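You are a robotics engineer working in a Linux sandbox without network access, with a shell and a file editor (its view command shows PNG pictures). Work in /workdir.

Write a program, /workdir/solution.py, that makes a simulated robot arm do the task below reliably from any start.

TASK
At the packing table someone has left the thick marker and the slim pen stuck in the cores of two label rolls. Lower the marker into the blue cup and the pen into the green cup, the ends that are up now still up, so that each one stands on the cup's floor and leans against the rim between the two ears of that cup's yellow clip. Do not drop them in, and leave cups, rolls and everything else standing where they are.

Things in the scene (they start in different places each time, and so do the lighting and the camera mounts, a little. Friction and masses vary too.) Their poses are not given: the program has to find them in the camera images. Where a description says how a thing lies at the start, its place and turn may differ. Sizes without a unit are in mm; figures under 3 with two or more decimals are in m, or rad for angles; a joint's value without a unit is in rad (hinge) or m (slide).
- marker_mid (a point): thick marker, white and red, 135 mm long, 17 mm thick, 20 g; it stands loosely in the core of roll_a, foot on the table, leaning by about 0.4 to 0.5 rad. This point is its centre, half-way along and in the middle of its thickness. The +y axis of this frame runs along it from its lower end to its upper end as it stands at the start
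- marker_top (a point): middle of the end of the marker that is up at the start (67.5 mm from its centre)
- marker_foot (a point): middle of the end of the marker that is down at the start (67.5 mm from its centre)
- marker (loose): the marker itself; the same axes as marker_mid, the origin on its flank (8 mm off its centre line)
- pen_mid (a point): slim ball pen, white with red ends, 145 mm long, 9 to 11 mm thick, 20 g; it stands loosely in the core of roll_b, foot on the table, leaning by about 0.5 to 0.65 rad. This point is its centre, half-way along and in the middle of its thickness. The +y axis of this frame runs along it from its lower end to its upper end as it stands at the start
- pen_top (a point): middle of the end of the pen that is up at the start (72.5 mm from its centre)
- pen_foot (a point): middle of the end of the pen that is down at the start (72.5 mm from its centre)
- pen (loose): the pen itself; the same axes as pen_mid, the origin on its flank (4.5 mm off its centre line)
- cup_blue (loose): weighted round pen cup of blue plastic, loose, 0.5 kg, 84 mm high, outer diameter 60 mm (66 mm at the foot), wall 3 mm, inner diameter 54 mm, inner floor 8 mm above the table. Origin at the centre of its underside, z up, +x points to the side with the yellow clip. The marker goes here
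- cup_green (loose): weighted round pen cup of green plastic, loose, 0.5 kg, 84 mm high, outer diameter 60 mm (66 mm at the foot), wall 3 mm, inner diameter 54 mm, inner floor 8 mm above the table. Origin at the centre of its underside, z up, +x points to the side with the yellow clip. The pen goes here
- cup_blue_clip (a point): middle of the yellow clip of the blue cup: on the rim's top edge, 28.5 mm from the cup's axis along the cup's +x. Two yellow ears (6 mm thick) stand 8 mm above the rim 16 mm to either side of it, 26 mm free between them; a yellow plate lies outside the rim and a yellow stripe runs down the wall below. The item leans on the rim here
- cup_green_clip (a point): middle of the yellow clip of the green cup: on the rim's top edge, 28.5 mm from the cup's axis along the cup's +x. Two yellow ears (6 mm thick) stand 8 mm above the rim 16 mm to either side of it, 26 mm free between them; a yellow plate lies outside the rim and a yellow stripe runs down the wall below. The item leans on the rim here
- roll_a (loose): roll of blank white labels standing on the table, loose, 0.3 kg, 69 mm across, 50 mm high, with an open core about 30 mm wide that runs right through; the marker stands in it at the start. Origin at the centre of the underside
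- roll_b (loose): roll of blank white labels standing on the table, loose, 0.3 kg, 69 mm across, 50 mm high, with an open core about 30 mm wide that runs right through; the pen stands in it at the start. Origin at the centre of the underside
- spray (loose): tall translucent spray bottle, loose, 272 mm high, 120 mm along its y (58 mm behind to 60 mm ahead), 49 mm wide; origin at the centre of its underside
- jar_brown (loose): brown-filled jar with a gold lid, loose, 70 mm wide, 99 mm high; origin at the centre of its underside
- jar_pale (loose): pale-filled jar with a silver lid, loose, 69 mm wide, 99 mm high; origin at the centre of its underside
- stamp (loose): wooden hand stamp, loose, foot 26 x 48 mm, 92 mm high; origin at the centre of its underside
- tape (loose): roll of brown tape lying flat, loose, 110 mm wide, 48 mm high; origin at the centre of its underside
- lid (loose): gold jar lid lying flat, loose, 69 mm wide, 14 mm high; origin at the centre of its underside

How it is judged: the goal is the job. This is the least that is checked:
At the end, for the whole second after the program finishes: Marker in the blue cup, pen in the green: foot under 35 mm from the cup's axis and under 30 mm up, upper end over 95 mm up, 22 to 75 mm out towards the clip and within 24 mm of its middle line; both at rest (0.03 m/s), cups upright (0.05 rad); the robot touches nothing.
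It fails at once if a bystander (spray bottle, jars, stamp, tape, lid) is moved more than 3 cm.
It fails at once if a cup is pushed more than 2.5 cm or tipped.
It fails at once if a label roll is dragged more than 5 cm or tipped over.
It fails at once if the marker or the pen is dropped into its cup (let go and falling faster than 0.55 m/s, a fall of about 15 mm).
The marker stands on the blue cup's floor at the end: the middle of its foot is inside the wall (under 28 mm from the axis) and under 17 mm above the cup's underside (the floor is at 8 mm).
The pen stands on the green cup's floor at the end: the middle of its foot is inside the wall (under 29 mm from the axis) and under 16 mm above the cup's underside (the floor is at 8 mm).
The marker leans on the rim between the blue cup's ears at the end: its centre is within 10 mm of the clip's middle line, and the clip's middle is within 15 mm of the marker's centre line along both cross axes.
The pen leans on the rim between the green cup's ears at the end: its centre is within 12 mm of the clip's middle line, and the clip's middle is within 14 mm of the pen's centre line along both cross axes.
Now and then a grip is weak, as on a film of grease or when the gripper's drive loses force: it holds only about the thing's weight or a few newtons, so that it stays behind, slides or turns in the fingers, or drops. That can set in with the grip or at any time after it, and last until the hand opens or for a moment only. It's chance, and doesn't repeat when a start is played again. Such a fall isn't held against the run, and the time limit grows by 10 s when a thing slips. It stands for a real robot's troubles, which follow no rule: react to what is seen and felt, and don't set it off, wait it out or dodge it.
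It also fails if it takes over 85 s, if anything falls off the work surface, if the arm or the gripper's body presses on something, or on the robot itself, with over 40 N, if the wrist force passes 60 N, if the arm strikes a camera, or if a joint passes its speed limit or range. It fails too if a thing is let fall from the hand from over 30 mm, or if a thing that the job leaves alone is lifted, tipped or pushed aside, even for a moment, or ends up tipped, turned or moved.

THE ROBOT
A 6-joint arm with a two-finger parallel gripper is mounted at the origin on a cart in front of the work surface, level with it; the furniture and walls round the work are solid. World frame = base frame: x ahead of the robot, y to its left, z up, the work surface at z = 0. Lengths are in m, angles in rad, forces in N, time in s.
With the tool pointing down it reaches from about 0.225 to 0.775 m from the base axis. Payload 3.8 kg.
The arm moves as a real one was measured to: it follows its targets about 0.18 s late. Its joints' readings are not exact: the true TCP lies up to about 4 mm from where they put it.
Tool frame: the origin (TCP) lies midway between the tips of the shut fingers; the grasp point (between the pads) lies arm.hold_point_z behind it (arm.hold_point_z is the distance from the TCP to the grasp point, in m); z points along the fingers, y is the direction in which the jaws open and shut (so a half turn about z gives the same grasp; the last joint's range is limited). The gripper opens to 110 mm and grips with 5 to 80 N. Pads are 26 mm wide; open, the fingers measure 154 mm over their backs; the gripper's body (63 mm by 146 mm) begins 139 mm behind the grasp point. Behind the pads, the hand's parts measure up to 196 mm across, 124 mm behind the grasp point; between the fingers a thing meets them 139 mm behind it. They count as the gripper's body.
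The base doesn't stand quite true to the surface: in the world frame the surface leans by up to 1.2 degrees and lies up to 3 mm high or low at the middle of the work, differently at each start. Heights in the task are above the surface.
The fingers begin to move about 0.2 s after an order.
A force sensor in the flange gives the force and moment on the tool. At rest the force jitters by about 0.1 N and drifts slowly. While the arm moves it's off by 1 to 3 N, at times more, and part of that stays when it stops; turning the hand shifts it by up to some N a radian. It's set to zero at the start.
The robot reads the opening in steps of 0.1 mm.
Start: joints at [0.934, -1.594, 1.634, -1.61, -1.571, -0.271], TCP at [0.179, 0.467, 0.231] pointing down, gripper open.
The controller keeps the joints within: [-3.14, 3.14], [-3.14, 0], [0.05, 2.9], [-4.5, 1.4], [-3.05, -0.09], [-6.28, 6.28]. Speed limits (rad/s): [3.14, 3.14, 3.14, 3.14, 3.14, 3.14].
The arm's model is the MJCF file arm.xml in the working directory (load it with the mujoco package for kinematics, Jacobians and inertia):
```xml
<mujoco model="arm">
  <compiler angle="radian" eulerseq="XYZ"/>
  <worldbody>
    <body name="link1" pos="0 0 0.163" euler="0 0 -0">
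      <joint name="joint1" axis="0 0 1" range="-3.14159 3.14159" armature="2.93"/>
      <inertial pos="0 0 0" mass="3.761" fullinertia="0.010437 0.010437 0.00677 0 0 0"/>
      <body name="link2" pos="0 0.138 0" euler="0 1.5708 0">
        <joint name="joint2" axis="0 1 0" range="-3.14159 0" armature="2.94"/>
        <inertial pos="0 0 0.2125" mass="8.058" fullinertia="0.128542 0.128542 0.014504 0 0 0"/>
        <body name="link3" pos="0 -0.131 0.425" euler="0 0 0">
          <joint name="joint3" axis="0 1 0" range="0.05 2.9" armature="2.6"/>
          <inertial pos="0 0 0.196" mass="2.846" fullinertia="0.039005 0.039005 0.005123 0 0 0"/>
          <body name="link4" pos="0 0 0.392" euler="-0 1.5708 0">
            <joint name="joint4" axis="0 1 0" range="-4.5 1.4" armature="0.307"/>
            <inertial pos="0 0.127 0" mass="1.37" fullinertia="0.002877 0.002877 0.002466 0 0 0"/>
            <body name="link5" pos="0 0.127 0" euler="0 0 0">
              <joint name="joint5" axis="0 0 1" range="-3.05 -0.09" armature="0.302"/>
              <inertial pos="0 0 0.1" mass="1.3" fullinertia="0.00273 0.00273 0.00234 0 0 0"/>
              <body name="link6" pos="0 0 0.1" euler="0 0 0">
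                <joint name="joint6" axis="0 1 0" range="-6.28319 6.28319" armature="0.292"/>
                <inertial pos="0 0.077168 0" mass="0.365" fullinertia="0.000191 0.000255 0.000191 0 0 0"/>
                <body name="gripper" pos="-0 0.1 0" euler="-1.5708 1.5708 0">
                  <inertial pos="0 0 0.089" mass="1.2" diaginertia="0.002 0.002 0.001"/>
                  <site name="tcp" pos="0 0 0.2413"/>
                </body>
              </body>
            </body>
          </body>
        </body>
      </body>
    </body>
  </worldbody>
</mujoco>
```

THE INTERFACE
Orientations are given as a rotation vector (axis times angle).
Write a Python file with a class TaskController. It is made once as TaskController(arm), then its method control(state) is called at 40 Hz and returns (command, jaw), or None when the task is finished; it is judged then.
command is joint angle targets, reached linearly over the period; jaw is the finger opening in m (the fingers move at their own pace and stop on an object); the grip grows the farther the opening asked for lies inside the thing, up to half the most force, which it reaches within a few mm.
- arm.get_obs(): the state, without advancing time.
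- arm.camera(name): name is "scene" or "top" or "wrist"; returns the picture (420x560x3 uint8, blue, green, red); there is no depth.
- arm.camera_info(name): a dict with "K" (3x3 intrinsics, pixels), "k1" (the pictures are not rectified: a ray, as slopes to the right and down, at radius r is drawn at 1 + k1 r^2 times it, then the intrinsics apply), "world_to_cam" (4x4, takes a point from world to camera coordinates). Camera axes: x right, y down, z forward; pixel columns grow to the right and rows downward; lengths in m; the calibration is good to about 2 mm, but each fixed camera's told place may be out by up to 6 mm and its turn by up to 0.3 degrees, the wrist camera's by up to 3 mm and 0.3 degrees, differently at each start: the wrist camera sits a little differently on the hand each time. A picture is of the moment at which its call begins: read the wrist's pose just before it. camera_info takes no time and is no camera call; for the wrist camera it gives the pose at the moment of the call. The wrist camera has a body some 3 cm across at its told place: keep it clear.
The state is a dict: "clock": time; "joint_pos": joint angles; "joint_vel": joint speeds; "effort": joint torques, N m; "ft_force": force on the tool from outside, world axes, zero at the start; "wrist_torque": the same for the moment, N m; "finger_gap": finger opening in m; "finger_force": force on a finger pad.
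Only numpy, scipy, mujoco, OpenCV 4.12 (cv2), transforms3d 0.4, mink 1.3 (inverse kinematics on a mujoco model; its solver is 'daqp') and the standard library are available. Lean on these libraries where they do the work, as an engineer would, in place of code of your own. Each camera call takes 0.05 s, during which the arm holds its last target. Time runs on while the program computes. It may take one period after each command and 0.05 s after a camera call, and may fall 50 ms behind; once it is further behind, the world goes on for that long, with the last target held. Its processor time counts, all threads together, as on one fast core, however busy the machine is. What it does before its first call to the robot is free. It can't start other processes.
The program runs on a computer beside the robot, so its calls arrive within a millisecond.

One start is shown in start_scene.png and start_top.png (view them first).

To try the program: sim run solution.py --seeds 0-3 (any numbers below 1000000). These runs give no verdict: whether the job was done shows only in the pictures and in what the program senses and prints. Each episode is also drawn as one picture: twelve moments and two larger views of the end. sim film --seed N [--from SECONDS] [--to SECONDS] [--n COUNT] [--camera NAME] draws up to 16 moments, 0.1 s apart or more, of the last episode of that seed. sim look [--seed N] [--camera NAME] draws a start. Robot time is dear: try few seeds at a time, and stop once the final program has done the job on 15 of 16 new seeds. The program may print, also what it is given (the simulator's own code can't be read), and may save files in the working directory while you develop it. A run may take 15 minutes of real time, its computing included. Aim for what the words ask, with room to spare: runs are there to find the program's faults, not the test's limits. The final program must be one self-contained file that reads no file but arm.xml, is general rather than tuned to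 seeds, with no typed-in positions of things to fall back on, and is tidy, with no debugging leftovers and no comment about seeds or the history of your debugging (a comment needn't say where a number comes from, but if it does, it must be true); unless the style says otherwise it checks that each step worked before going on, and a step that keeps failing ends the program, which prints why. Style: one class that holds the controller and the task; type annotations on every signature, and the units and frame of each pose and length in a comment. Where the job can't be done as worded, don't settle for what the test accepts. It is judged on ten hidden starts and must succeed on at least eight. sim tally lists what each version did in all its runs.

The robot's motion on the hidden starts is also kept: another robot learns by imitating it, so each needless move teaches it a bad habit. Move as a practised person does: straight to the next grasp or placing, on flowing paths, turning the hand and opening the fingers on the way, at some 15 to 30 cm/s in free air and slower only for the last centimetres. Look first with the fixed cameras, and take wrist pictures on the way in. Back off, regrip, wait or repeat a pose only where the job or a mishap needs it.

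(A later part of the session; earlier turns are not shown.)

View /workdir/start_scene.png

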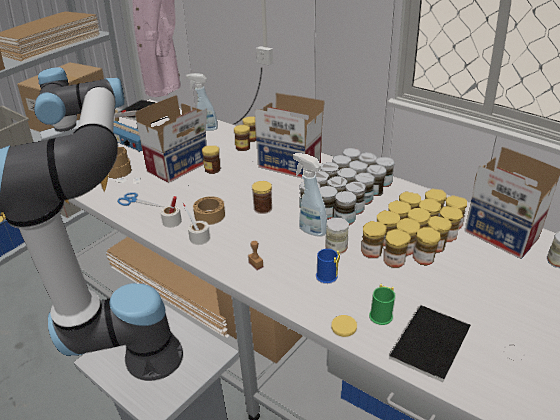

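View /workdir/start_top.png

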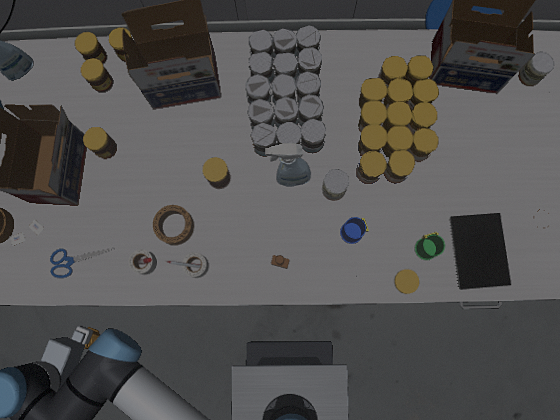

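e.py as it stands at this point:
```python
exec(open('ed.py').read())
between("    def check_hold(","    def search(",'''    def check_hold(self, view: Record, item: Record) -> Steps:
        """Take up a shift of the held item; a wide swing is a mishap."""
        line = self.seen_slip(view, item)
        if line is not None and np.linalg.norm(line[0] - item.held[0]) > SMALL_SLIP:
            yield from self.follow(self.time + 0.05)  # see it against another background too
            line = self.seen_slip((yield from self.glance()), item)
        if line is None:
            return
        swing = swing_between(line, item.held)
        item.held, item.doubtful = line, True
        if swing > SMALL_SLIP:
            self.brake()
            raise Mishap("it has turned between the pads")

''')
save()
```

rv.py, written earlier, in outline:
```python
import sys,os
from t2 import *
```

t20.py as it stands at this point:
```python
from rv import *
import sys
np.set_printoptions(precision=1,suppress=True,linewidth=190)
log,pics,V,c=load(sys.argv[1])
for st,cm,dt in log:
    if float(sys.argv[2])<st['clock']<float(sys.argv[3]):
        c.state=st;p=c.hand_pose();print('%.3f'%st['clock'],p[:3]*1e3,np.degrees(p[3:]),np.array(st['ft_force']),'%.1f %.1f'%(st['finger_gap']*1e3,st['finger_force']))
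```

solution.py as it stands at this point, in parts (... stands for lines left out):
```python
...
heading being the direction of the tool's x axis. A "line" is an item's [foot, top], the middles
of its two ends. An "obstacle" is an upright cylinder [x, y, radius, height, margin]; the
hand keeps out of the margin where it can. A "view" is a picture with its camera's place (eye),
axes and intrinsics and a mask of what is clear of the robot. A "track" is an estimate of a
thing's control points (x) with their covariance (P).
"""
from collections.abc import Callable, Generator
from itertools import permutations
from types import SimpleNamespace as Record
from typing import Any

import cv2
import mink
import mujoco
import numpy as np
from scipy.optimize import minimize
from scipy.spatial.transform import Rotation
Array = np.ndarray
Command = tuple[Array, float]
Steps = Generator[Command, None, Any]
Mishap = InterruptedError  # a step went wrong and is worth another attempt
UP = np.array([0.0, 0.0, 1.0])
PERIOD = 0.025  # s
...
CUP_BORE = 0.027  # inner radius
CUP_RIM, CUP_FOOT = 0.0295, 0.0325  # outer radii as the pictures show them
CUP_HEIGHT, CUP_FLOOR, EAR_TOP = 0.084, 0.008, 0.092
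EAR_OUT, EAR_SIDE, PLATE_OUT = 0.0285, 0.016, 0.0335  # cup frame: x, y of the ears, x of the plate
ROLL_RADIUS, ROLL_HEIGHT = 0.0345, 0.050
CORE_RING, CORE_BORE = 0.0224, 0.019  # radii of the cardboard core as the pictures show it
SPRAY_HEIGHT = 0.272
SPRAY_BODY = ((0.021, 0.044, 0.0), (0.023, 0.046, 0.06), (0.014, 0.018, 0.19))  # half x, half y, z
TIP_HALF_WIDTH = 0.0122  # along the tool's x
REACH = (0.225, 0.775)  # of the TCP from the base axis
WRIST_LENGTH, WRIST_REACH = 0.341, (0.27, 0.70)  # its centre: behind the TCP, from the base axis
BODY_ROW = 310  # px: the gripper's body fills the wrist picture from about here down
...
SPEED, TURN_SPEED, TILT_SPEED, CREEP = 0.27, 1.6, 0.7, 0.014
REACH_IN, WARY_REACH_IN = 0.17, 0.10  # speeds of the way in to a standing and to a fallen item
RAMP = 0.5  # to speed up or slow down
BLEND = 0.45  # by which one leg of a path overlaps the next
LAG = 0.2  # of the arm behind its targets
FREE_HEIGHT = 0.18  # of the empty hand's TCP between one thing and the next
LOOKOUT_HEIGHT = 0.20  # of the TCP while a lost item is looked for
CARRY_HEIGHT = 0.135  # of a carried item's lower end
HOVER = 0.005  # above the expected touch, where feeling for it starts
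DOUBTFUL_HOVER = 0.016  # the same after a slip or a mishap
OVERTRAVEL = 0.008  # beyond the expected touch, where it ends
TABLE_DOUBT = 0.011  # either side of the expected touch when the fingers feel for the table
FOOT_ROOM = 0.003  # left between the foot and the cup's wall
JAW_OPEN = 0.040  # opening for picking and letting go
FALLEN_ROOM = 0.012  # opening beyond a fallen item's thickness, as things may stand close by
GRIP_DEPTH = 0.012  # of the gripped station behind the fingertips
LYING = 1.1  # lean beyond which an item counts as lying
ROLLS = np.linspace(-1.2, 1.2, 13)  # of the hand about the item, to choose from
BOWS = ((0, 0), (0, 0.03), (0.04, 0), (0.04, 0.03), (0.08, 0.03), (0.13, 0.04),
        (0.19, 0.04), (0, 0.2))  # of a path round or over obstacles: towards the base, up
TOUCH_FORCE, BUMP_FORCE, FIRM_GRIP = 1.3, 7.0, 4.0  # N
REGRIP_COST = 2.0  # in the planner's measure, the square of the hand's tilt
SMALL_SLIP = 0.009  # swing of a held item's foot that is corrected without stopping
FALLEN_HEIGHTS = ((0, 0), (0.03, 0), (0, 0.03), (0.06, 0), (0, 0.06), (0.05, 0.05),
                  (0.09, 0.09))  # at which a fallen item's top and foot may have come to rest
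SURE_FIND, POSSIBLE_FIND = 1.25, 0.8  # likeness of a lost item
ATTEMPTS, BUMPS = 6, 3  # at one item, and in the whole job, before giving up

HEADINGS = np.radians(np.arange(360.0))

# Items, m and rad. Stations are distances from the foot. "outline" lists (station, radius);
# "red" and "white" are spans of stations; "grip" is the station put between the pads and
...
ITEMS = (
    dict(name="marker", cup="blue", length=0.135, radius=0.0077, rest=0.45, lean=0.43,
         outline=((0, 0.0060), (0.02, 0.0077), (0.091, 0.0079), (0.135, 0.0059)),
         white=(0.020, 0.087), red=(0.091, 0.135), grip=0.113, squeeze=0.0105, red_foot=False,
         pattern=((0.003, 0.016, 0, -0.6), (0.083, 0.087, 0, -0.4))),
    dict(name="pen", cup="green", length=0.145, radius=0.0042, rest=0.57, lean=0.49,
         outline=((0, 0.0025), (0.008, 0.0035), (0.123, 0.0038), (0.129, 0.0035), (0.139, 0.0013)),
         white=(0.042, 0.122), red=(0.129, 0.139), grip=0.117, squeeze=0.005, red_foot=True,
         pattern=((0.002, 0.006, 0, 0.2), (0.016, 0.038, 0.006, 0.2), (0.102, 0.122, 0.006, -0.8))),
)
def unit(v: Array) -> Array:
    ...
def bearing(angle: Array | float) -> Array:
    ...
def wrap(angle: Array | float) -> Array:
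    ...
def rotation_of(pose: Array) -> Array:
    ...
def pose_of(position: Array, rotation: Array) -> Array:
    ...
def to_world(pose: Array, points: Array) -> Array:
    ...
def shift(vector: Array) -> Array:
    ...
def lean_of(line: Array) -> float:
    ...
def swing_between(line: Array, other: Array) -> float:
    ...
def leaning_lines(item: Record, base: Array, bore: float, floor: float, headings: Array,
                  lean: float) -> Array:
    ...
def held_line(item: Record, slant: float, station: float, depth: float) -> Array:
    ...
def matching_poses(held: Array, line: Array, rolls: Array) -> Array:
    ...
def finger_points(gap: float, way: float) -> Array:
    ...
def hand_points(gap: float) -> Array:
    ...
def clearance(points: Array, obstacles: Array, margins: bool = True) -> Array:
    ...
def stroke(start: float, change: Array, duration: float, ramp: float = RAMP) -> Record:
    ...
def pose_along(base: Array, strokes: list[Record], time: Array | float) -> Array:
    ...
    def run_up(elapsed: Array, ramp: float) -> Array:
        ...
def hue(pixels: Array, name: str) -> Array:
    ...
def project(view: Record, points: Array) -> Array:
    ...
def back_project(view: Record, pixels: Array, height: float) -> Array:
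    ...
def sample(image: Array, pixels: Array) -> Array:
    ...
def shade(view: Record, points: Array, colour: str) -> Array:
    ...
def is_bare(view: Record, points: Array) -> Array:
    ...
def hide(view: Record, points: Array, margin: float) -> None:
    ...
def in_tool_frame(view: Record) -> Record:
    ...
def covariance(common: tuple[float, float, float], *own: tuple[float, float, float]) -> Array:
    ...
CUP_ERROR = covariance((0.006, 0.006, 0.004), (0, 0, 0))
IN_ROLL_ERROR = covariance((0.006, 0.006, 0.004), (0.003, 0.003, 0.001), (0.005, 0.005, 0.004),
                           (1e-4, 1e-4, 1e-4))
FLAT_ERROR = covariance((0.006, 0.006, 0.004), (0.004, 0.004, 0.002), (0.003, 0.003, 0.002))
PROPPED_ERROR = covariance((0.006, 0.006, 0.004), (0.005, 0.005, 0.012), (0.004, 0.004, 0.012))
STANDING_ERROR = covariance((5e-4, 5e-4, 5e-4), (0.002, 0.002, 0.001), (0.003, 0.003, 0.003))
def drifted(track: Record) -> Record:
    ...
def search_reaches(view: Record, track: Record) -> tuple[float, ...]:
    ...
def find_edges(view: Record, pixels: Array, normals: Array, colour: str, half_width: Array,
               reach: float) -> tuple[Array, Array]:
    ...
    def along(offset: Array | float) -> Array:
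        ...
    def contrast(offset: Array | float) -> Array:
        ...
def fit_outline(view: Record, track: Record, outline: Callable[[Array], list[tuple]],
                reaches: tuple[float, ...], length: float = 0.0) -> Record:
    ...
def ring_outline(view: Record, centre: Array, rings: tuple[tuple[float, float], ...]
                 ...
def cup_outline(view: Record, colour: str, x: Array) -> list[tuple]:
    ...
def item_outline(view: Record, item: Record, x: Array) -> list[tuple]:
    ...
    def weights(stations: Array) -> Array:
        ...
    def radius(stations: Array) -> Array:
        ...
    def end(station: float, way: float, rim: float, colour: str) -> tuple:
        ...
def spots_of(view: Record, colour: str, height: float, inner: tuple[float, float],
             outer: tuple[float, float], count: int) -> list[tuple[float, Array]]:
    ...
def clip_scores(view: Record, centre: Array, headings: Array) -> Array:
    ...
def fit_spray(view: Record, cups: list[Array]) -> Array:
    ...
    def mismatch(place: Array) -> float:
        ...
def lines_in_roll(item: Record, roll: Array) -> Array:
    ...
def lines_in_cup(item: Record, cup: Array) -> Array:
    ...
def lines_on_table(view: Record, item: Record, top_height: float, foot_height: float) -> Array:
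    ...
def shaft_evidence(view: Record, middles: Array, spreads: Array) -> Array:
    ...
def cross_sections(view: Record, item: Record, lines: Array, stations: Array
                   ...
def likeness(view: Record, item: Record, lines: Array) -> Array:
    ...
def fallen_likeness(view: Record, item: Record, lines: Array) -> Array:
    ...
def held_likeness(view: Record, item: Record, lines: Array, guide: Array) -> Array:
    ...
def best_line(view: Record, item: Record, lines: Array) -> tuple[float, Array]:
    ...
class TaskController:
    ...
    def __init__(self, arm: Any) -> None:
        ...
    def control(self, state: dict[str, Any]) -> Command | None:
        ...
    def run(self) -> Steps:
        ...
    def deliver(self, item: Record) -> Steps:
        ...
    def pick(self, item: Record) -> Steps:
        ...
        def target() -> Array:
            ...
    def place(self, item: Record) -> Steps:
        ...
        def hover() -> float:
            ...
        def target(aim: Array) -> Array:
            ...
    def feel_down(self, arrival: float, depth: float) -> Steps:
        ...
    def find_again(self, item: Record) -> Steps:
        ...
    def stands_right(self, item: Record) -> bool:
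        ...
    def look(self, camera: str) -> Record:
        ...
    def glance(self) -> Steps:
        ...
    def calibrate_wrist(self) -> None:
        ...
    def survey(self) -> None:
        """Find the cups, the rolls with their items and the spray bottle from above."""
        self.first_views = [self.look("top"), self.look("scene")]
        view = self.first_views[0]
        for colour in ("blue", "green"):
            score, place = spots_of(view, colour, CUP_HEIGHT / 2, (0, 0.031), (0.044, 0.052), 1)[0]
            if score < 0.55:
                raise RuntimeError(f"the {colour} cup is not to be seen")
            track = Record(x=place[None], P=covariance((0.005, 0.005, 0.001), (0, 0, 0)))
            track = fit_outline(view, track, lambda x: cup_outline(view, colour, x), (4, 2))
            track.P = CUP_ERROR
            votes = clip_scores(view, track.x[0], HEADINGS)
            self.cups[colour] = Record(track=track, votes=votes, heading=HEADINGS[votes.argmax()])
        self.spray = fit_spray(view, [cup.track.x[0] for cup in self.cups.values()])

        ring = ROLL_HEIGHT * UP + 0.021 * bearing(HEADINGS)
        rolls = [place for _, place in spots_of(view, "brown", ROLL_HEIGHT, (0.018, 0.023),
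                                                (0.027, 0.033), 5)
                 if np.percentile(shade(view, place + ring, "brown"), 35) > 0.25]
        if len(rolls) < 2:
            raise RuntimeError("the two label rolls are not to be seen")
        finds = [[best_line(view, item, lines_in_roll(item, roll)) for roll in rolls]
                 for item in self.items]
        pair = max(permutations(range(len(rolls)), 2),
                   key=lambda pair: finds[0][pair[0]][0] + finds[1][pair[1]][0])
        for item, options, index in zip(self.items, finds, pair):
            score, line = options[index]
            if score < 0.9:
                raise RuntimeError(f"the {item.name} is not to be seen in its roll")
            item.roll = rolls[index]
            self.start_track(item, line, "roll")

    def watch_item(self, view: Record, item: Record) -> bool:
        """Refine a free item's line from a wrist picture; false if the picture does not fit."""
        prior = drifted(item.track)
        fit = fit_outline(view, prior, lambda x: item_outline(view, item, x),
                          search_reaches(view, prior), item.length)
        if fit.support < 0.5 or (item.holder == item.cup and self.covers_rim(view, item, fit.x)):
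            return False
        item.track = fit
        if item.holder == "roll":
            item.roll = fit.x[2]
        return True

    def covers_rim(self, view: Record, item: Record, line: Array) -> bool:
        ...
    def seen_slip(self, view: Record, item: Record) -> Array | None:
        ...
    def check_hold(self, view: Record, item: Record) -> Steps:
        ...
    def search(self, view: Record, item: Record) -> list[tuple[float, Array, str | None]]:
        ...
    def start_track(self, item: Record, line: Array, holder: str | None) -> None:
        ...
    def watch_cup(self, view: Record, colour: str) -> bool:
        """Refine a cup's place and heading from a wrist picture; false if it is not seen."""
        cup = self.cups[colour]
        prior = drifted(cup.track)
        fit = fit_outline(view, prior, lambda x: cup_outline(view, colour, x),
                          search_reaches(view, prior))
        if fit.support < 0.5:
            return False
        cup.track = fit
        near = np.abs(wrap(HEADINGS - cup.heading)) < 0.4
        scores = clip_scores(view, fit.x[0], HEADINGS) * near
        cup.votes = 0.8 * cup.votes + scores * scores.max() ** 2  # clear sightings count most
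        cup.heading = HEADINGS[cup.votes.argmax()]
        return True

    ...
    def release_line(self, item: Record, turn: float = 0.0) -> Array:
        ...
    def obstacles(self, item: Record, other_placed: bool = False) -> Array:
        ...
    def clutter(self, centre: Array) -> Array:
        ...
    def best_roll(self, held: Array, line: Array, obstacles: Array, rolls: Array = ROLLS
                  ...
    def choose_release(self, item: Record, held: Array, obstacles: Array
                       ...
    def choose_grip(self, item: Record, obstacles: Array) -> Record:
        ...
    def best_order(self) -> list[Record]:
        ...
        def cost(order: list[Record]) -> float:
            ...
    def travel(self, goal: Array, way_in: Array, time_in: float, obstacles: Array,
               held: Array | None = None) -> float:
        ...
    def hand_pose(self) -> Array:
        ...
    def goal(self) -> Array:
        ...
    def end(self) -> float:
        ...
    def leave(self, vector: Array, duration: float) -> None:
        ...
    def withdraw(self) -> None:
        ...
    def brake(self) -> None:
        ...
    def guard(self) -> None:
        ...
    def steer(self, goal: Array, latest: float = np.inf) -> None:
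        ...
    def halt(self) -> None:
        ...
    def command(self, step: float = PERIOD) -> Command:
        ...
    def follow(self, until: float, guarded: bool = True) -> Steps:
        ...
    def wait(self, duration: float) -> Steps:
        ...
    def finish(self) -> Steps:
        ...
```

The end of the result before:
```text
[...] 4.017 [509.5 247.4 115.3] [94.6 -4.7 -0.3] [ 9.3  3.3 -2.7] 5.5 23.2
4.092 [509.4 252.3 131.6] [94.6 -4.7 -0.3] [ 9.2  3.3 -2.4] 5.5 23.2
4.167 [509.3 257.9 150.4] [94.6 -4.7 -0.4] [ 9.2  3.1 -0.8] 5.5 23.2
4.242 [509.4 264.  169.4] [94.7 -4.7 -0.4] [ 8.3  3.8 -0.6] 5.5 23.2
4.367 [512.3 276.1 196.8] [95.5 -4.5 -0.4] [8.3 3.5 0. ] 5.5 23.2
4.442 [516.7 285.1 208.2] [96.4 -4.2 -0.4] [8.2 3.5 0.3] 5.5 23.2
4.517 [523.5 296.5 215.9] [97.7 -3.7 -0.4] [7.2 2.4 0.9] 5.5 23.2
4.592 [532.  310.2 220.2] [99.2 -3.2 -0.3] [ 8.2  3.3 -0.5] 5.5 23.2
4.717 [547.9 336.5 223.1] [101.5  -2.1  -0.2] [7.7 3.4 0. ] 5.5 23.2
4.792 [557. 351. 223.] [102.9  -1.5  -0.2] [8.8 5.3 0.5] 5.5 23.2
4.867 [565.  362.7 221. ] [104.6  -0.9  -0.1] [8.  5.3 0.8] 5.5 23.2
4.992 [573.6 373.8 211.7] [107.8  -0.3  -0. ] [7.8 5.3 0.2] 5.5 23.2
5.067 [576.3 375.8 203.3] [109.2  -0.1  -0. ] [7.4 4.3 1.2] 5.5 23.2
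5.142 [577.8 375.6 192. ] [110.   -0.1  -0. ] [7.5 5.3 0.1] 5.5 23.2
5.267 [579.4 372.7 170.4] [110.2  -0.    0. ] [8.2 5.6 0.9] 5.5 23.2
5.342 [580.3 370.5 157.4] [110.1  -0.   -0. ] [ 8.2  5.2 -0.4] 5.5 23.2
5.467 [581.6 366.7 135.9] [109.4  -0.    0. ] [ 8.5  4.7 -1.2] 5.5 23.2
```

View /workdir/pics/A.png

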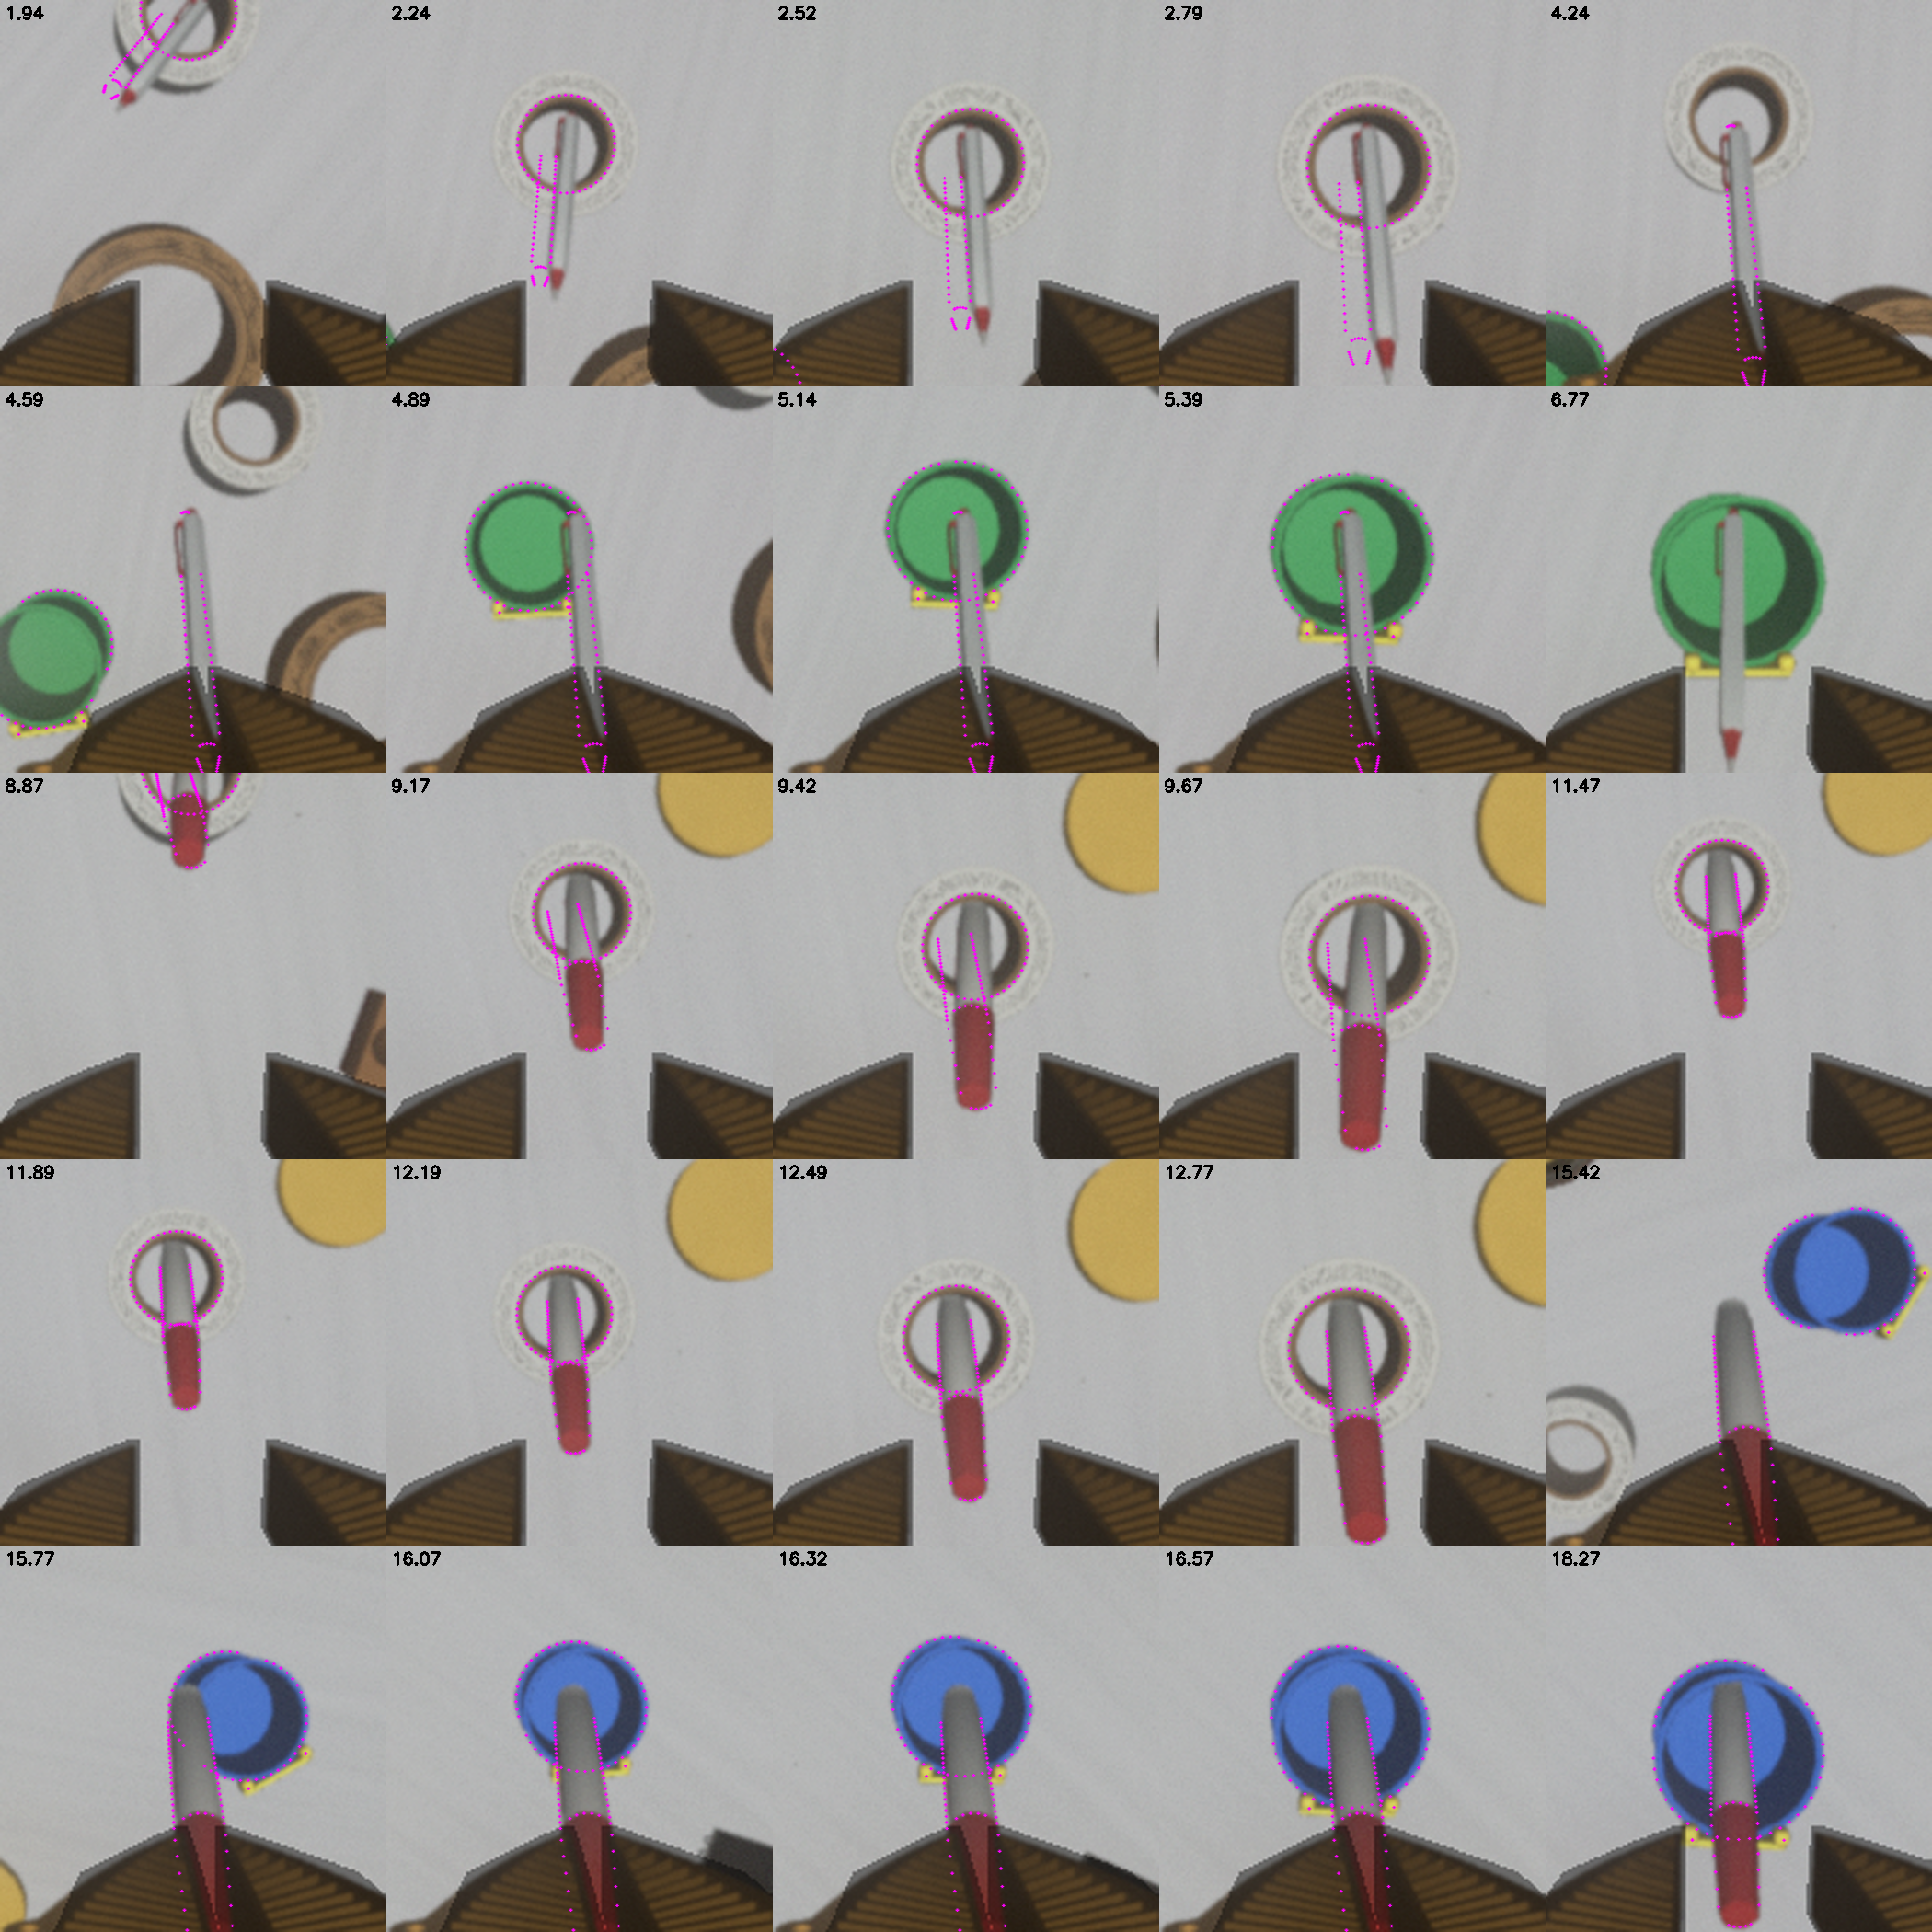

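```bash
cd /workdir && cp solution.py v13.py && cat > e.py <<'EOF'
exec(open('ed.py').read())
rep("""        prior = drifted(item.track)
        fit = fit_outline(view, prior, lambda x: item_outline(view, item, x),
                          search_reaches(view, prior), item.length)
""","""        prior, outline = drifted(item.track), partial(item_outline, view, item)
        fit = fit_outline(view, prior, outline, search_reaches(view, prior), item.length)
        if item.holder == "roll" and fit.support < GOOD_FIT:
            # The core is rarely mistaken, the shaft may be: search all round the core for it.
            _, line = best_line(view, item, lines_in_roll(item, fit.x[2]))
            prior = Record(x=np.vstack([line, fit.x[2]]), P=IN_ROLL_ERROR)
            fit = max(fit, fit_outline(view, prior, outline, (5, 2), item.length),
                      key=lambda fit: fit.support)
""")
rep("from itertools import","from functools import partial\nfrom itertools import")
rep("lambda x: cup_outline(view, colour, x), (4, 2))","partial(cup_outline, view, colour), (4, 2))")
rep("lambda x: cup_outline(view, colour, x),\n","partial(cup_outline, view, colour),\n")
rep("SURE_FIND, POSSIBLE_FIND =","GOOD_FIT, POOR_FIT = 0.85, 0.5  # share of an outline that is found in its place\nSURE_FIND, POSSIBLE_FIND =")
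s=s.replace("fit.support < 0.5","fit.support < POOR_FIT")
save()
EOF
python e.py; awk 'length>100{print FILENAME":"FNR": "length}' solution.py; cat > t23.py <<'EOF'
from rv import *
import glob,copy
np.set_printoptions(precision=1,suppress=True,linewidth=190)
for f in sorted(glob.glob('d/run*'),key=os.path.getmtime):
  log,pics,V,c=load(f);print(f)
  its=copy.deepcopy(pics[2]['items'])
  for k in (0,1):
    it=its[k]
    for p,v in zip(pics[3:],V[3:]):
      if p['name']!='wrist' or p['k']!=k or p['items'][k].holder!='roll' or v.pose[2]>.26: continue
      o=p['items'][k].track
      if not hasattr(o,'support') and np.linalg.norm(v.pose[:2]-o.x[1,:2])>.1: continue
      t=time.process_time();r=c.watch_item(v,it)
      print('  %5.2f'%p['obs']['clock'],it.name[0],r,'%.2f -> %.2f'%(getattr(o,'support',0),getattr(it.track,'support',0)),(it.track.x-o.x).ravel()*1e3,'ms %.0f'%((time.process_time()-t)*1e3))
      if v.pose[2]<.115: break
EOF
python t23.py; python t20.py d/run_0.309_-0.019.pk 10.0 11 | awk 'NR%2==0'
```

```text
solution.py:978: 102
d/run_0.318_-0.017.pk
   1.85 m True 0.67 -> 0.93 [-3.8 -4.9  0.8  0.4  1.4 -1.2 -0.1  0.1  0.5] ms 30
   2.15 m True 0.92 -> 0.95 [ 0.  -2.6  0.1 -0.1  1.  -1.8  0.1  0.1  0. ] ms 7
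   2.40 m True 0.91 -> 0.93 [ 0.5 -2.  -0.2 -0.3  0.8 -1.7  0.   0.  -0.1] ms 7
   2.65 m True 0.95 -> 0.95 [ 0.7 -1.6 -0.2 -0.4  0.8 -1.5  0.   0.   0. ] ms 7
   9.03 p True 0.77 -> 0.93 [-6.6 -2.2 -0.6  0.3 -0.1 -2.5 -0.2 -0.2 -0.8] ms 26
   9.32 p True 0.79 -> 0.93 [-5.9 -1.7  0.2  0.7  0.3 -1.5  0.1  0.  -0.2] ms 6
   9.60 p True 0.77 -> 0.91 [-5.  -2.1  0.5  0.8  0.4 -1.5  0.1  0.  -0.1] ms 5
   9.85 p True 0.76 -> 0.94 [-4.7 -2.1  0.6  0.8  0.4 -1.4  0.   0.  -0. ] ms 6
d/run_0.264_0.011.pk
  11.19 m True 0.95 -> 0.95 [0. 0. 0. 0. 0. 0. 0. 0. 0.] ms 15
  11.49 m True 0.92 -> 0.92 [0. 0. 0. 0. 0. 0. 0. 0. 0.] ms 6
  11.77 m True 0.95 -> 0.95 [0. 0. 0. 0. 0. 0. 0. 0. 0.] ms 7
  12.02 m True 0.93 -> 0.93 [0. 0. 0. 0. 0. 0. 0. 0. 0.] ms 6
   2.92 p True 0.86 -> 0.86 [0. 0. 0. 0. 0. 0. 0. 0. 0.] ms 15
   3.22 p True 0.83 -> 0.83 [0. 0. 0. 0. 0. 0. 0. 0. 0.] ms 17
   3.47 p True 0.90 -> 0.90 [0. 0. 0. 0. 0. 0. 0. 0. 0.] ms 6
   3.74 p True 0.89 -> 0.89 [0. 0. 0. 0. 0. 0. 0. 0. 0.] ms 5
d/run_0.309_-0.009.pk
   2.40 m True 0.94 -> 0.94 [0. 0. 0. 0. 0. 0. 0. 0. 0.] ms 15
   2.70 m True 0.94 -> 0.94 [0. 0. 0. 0. 0. 0. 0. 0. 0.] ms 7
   2.95 m True 0.93 -> 0.93 [0. 0. 0. 0. 0. 0. 0. 0. 0.] ms 7
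   3.20 m True 0.93 -> 0.93 [0. 0. 0. 0. 0. 0. 0. 0. 0.] ms 7
   8.53 p True 0.00 -> 0.91 [ 3.5  0.4 -2.1  3.8  4.2 -4.1  5.7 -0.4 -2.1] ms 13
   9.38 p True 0.87 -> 0.89 [ 0.5 -0.3 -0.3 -0.3  0.2 -0.8  0.1 -0.1 -0.1] ms 5
   9.68 p True 0.79 -> 0.95 [-1.5 -1.7 -1.3 -0.8  0.4 -2.4  0.   0.1 -1.1] ms 18
   9.96 p True 0.89 -> 0.92 [-0.9 -0.8 -1.3 -0.6  0.3 -1.9  0.1  0.  -0.7] ms 6
  10.21 p True 0.95 -> 0.93 [-0.5 -0.2 -1.1 -0.4  0.2 -1.3  0.   0.  -0.3] ms 6
d/run_0.268_0.013.pk
  11.31 m True 0.78 -> 0.93 [ 4.   1.2 -2.2 -2.1  0.5 -4.7 -0.2 -0.1 -2.3] ms 30
  11.61 m True 0.91 -> 0.91 [ 3.2 -0.7 -1.8 -2.2  0.6 -4.5 -0.3 -0.2 -1.8] ms 7
  11.86 m True 0.93 -> 0.91 [ 2.7 -1.1 -1.3 -1.8  0.5 -3.7 -0.2 -0.2 -1.3] ms 7
  12.11 m True 0.93 -> 0.92 [ 2.4 -1.1 -0.8 -1.5  0.5 -3.  -0.1 -0.1 -0.7] ms 8
   3.61 p True 0.60 -> 0.60 [0. 0. 0. 0. 0. 0. 0. 0. 0.] ms 29
   3.91 p True 0.80 -> 0.80 [0. 0. 0. 0. 0. 0. 0. 0. 0.] ms 28
   4.18 p True 0.78 -> 0.83 [ 1.9  0.9 -1.7 -2.1  0.2 -2.6 -0.  -0.1 -1.2] ms 21
   4.46 p True 0.77 -> 0.80 [ 2.2  0.1 -1.5 -1.8 -0.  -2.6 -0.  -0.  -0.7] ms 28
d/run_0.264_0.012.pk
   1.73 m True 0.93 -> 0.93 [0. 0. 0. 0. 0. 0. 0. 0. 0.] ms 17
   2.02 m True 0.91 -> 0.91 [0. 0. 0. 0. 0. 0. 0. 0. 0.] ms 17
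   2.27 m True 0.95 -> 0.95 [0. 0. 0. 0. 0. 0. 0. 0. 0.] ms 8
   2.52 m True 0.93 -> 0.93 [0. 0. 0. 0. 0. 0. 0. 0. 0.] ms 8
   8.62 p True 0.93 -> 0.93 [0. 0. 0. 0. 0. 0. 0. 0. 0.] ms 15
   8.93 p True 0.97 -> 0.97 [0. 0. 0. 0. 0. 0. 0. 0. 0.] ms 7
   9.20 p True 0.95 -> 0.95 [0. 0. 0. 0. 0. 0. 0. 0. 0.] ms 6
   9.47 p True 0.95 -> 0.95 [0. 0. 0. 0. 0. 0. 0. 0. 0.] ms 5
d/run_0.276_-0.032.pk
   2.14 m True 0.62 -> 0.62 [0. 0. 0. 0. 0. 0. 0. 0. 0.] ms 32
   2.44 m True 0.77 -> 0.81 [-1.5  1.3 -1.2  2.1 -0.7 -2.6  0.1  0.  -1.1] ms 31
   2.72 m True 0.93 -> 0.92 [-0.8  0.6 -0.1  0.6 -0.1 -0.7 -0.   0.  -0.1] ms 17
   2.97 m True 0.91 -> 0.92 [-0.5  0.5  0.   0.3 -0.1 -0.4 -0.   0.   0. ] ms 8
   9.09 p True 0.80 -> 0.82 [ 4.7 -1.2 -3.8  0.5  0.3 -4.3  0.3 -0.7 -3.8] ms 28
   9.39 p True 0.91 -> 0.93 [ 4.8 -0.7 -2.2  0.4  0.5 -2.4  0.  -0.1 -2.1] ms 7
   9.64 p True 0.90 -> 0.91 [ 4.9 -0.9 -1.2  0.4  0.3 -1.5 -0.  -0.  -1.1] ms 7
   9.92 p True 0.91 -> 0.94 [ 4.6 -1.  -0.7  0.3  0.3 -1.2 -0.   0.  -0.6] ms 7
d/run_0.292_-0.008.pk
   2.58 m True 0.93 -> 0.93 [0. 0. 0. 0. 0. 0. 0. 0. 0.] ms 17
   2.88 m True 0.93 -> 0.93 [0. 0. 0. 0. 0. 0. 0. 0. 0.] ms 7
   3.16 m True 0.91 -> 0.91 [0. 0. 0. 0. 0. 0. 0. 0. 0.] ms 8
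   3.41 m True 0.90 -> 0.90 [0. 0. 0. 0. 0. 0. 0. 0. 0.] ms 7
d/run_0.278_0.011.pk
   9.18 m True 0.75 -> 0.78 [ 0.4  1.2  0.5 -0.3 -0.8 -0.4  0.1  0.2  0.5] ms 33
   9.48 m True 0.93 -> 0.93 [ 0.2  0.4  0.1 -0.1 -0.3 -0.3  0.   0.   0.1] ms 17
   9.73 m True 0.95 -> 0.95 [ 0.1  0.2  0.  -0.1 -0.1 -0.2  0.   0.   0. ] ms 8
   9.98 m True 0.95 -> 0.95 [ 0.1  0.2 -0.  -0.1 -0.1 -0.2  0.   0.  -0. ] ms 8
   2.25 p True 0.90 -> 0.90 [0. 0. 0. 0. 0. 0. 0. 0. 0.] ms 16
   2.55 p True 0.90 -> 0.90 [0. 0. 0. 0. 0. 0. 0. 0. 0.] ms 15
   2.80 p True 0.80 -> 0.97 [ 0.7 -3.1 -1.1  0.5  0.6 -2.1 -0.   0.  -0.6] ms 22
   3.08 p True 0.95 -> 0.95 [ 1.1 -3.6 -1.1  0.5  0.4 -2.   0.  -0.  -0.4] ms 15
d/run_0.266_-0.018.pk
   3.77 m True 0.66 -> 0.68 [ 0.1 -0.5 -0.7  0.1 -0.2 -0.5  0.4 -1.  -0.6] ms 33
   4.08 m True 0.89 -> 0.91 [-0.1  0.3  0.2 -0.   0.   0.1  0.  -0.1  0.3] ms 17
   4.35 m True 0.88 -> 0.88 [-0.1  0.4  0.1  0.  -0.  -0.1  0.   0.   0.2] ms 8
   4.60 m True 0.88 -> 0.89 [-0.1  0.5  0.1  0.  -0.1 -0.2 -0.   0.   0.1] ms 8
d/run_0.249_-0.011.pk
   2.31 m True 0.90 -> 0.90 [0. 0. 0. 0. 0. 0. 0. 0. 0.] ms 18
   2.61 m True 0.93 -> 0.93 [0. 0. 0. 0. 0. 0. 0. 0. 0.] ms 9
   2.86 m True 0.91 -> 0.91 [0. 0. 0. 0. 0. 0. 0. 0. 0.] ms 8
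   3.11 m True 0.91 -> 0.91 [0. 0. 0. 0. 0. 0. 0. 0. 0.] ms 7
  30.73 p True 1.00 -> 1.00 [0. 0. 0. 0. 0. 0. 0. 0. 0.] ms 15
  31.03 p True 0.94 -> 0.94 [0. 0. 0. 0. 0. 0. 0. 0. 0.] ms 17
  31.31 p True 0.89 -> 0.89 [0. 0. 0. 0. 0. 0. 0. 0. 0.] ms 7
  31.58 p True 0.89 -> 0.89 [0. 0. 0. 0. 0. 0. 0. 0. 0.] ms 7
d/run_0.309_-0.019.pk
   8.87 m True 0.62 -> 0.93 [-11.8  -2.8  -1.4   1.4  -0.   -4.2  -0.3  -0.3  -1.7] ms 33
   9.17 m True 0.61 -> 0.92 [-11.5  -2.4  -0.    1.9   0.5  -2.9   0.    0.1  -0.6] ms 9
   9.42 m True 0.64 -> 0.93 [-11.4  -2.5   0.8   1.9   0.5  -2.1   0.    0.   -0. ] ms 8
   9.67 m True 0.60 -> 0.93 [-11.1  -2.7   1.1   1.8   0.6  -1.9   0.   -0.    0.2] ms 8
   1.94 p True 0.63 -> 0.93 [-11.3  -0.4   0.   -6.5  -1.1  -0.   -0.1   0.    0. ] ms 29
   2.24 p True 0.69 -> 0.95 [-12.4  -1.2   0.1  -6.   -0.9  -0.   -0.1   0.    0. ] ms 7
   2.52 p True 0.74 -> 0.95 [-11.9  -1.    0.1  -7.1  -1.1   0.3  -0.1  -0.    0. ] ms 7
   2.79 p True 0.76 -> 0.94 [-11.7  -0.9   0.2  -7.5  -1.1   0.4  -0.1   0.    0. ] ms 7
10.042 [ 523.5 -159.4   88.4] [81.7  0.9 -0.1] [9.5 3.6 0.1] 40.0 0.0
10.092 [ 523.5 -159.4   88.2] [81.6  0.9 -0.1] [9.3 3.3 0.4] 40.0 0.0
10.142 [ 523.4 -159.4   88. ] [81.6  0.9 -0.1] [9.4 3.8 0.8] 30.8 0.0
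10.192 [ 523.4 -159.5   88. ] [81.6  0.9 -0.1] [9.6 3.4 0.3] 18.1 0.0
10.242 [ 523.4 -159.5   87.9] [81.6  0.9 -0.1] [8.3 3.5 1.3] 13.2 6.6
10.292 [ 523.3 -159.5   87.9] [81.6  0.9 -0.1] [8.9 3.7 1.8] 11.6 15.1
10.342 [ 523.4 -159.5   87.9] [81.6  0.9 -0.1] [9.4 2.9 1.2] 11.2 23.5
10.392 [ 523.4 -159.5   88. ] [81.6  0.9 -0.1] [9.7 3.  1. ] 11.1 25.9
10.442 [ 523.4 -159.5   87.9] [81.6  0.9 -0.1] [9.9 3.8 1. ] 11.1 12.5
10.492 [ 523.4 -159.5   87.9] [81.6  0.9 -0.1] [9.7 3.4 0.4] 12.9 2.2
10.542 [ 523.4 -159.4   88. ] [81.6  0.9 -0.1] [9.1 3.6 0.3] 13.3 1.4
10.592 [ 523.4 -159.2   88.6] [81.6  0.9 -0.1] [ 9.1  3.2 -0.4] 13.3 1.3
10.642 [ 523.3 -158.9   90. ] [81.6  0.9 -0.1] [ 9.1  2.6 -1. ] 13.2 1.2
10.692 [ 523.4 -158.4   92.7] [81.6  0.9 -0.1] [ 9.   3.  -1.4] 13.0 1.2
10.742 [ 523.5 -157.4   97.1] [81.5  1.  -0.1] [ 8.4  2.9 -1.7] 12.6 1.2
10.792 [ 523.7 -156.2  103.4] [81.5  1.  -0.1] [ 8.9  3.1 -1.2] 11.9 1.2
10.842 [ 524.1 -154.5  111.6] [81.5  1.  -0.1] [ 8.5  3.  -1.2] 11.1 0.9
10.892 [ 524.5 -152.5  121.7] [81.5  1.  -0.1] [ 9.9  2.3 -1.5] 10.7 0.0
10.942 [ 525.1 -150.1  133.4] [81.5  1.  -0.1] [ 8.6  2.6 -0.5] 10.5 0.0
10.992 [ 525.7 -147.6  146.1] [81.6  0.9 -0.1] [ 8.6  1.2 -1. ] 10.5 0.0
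```

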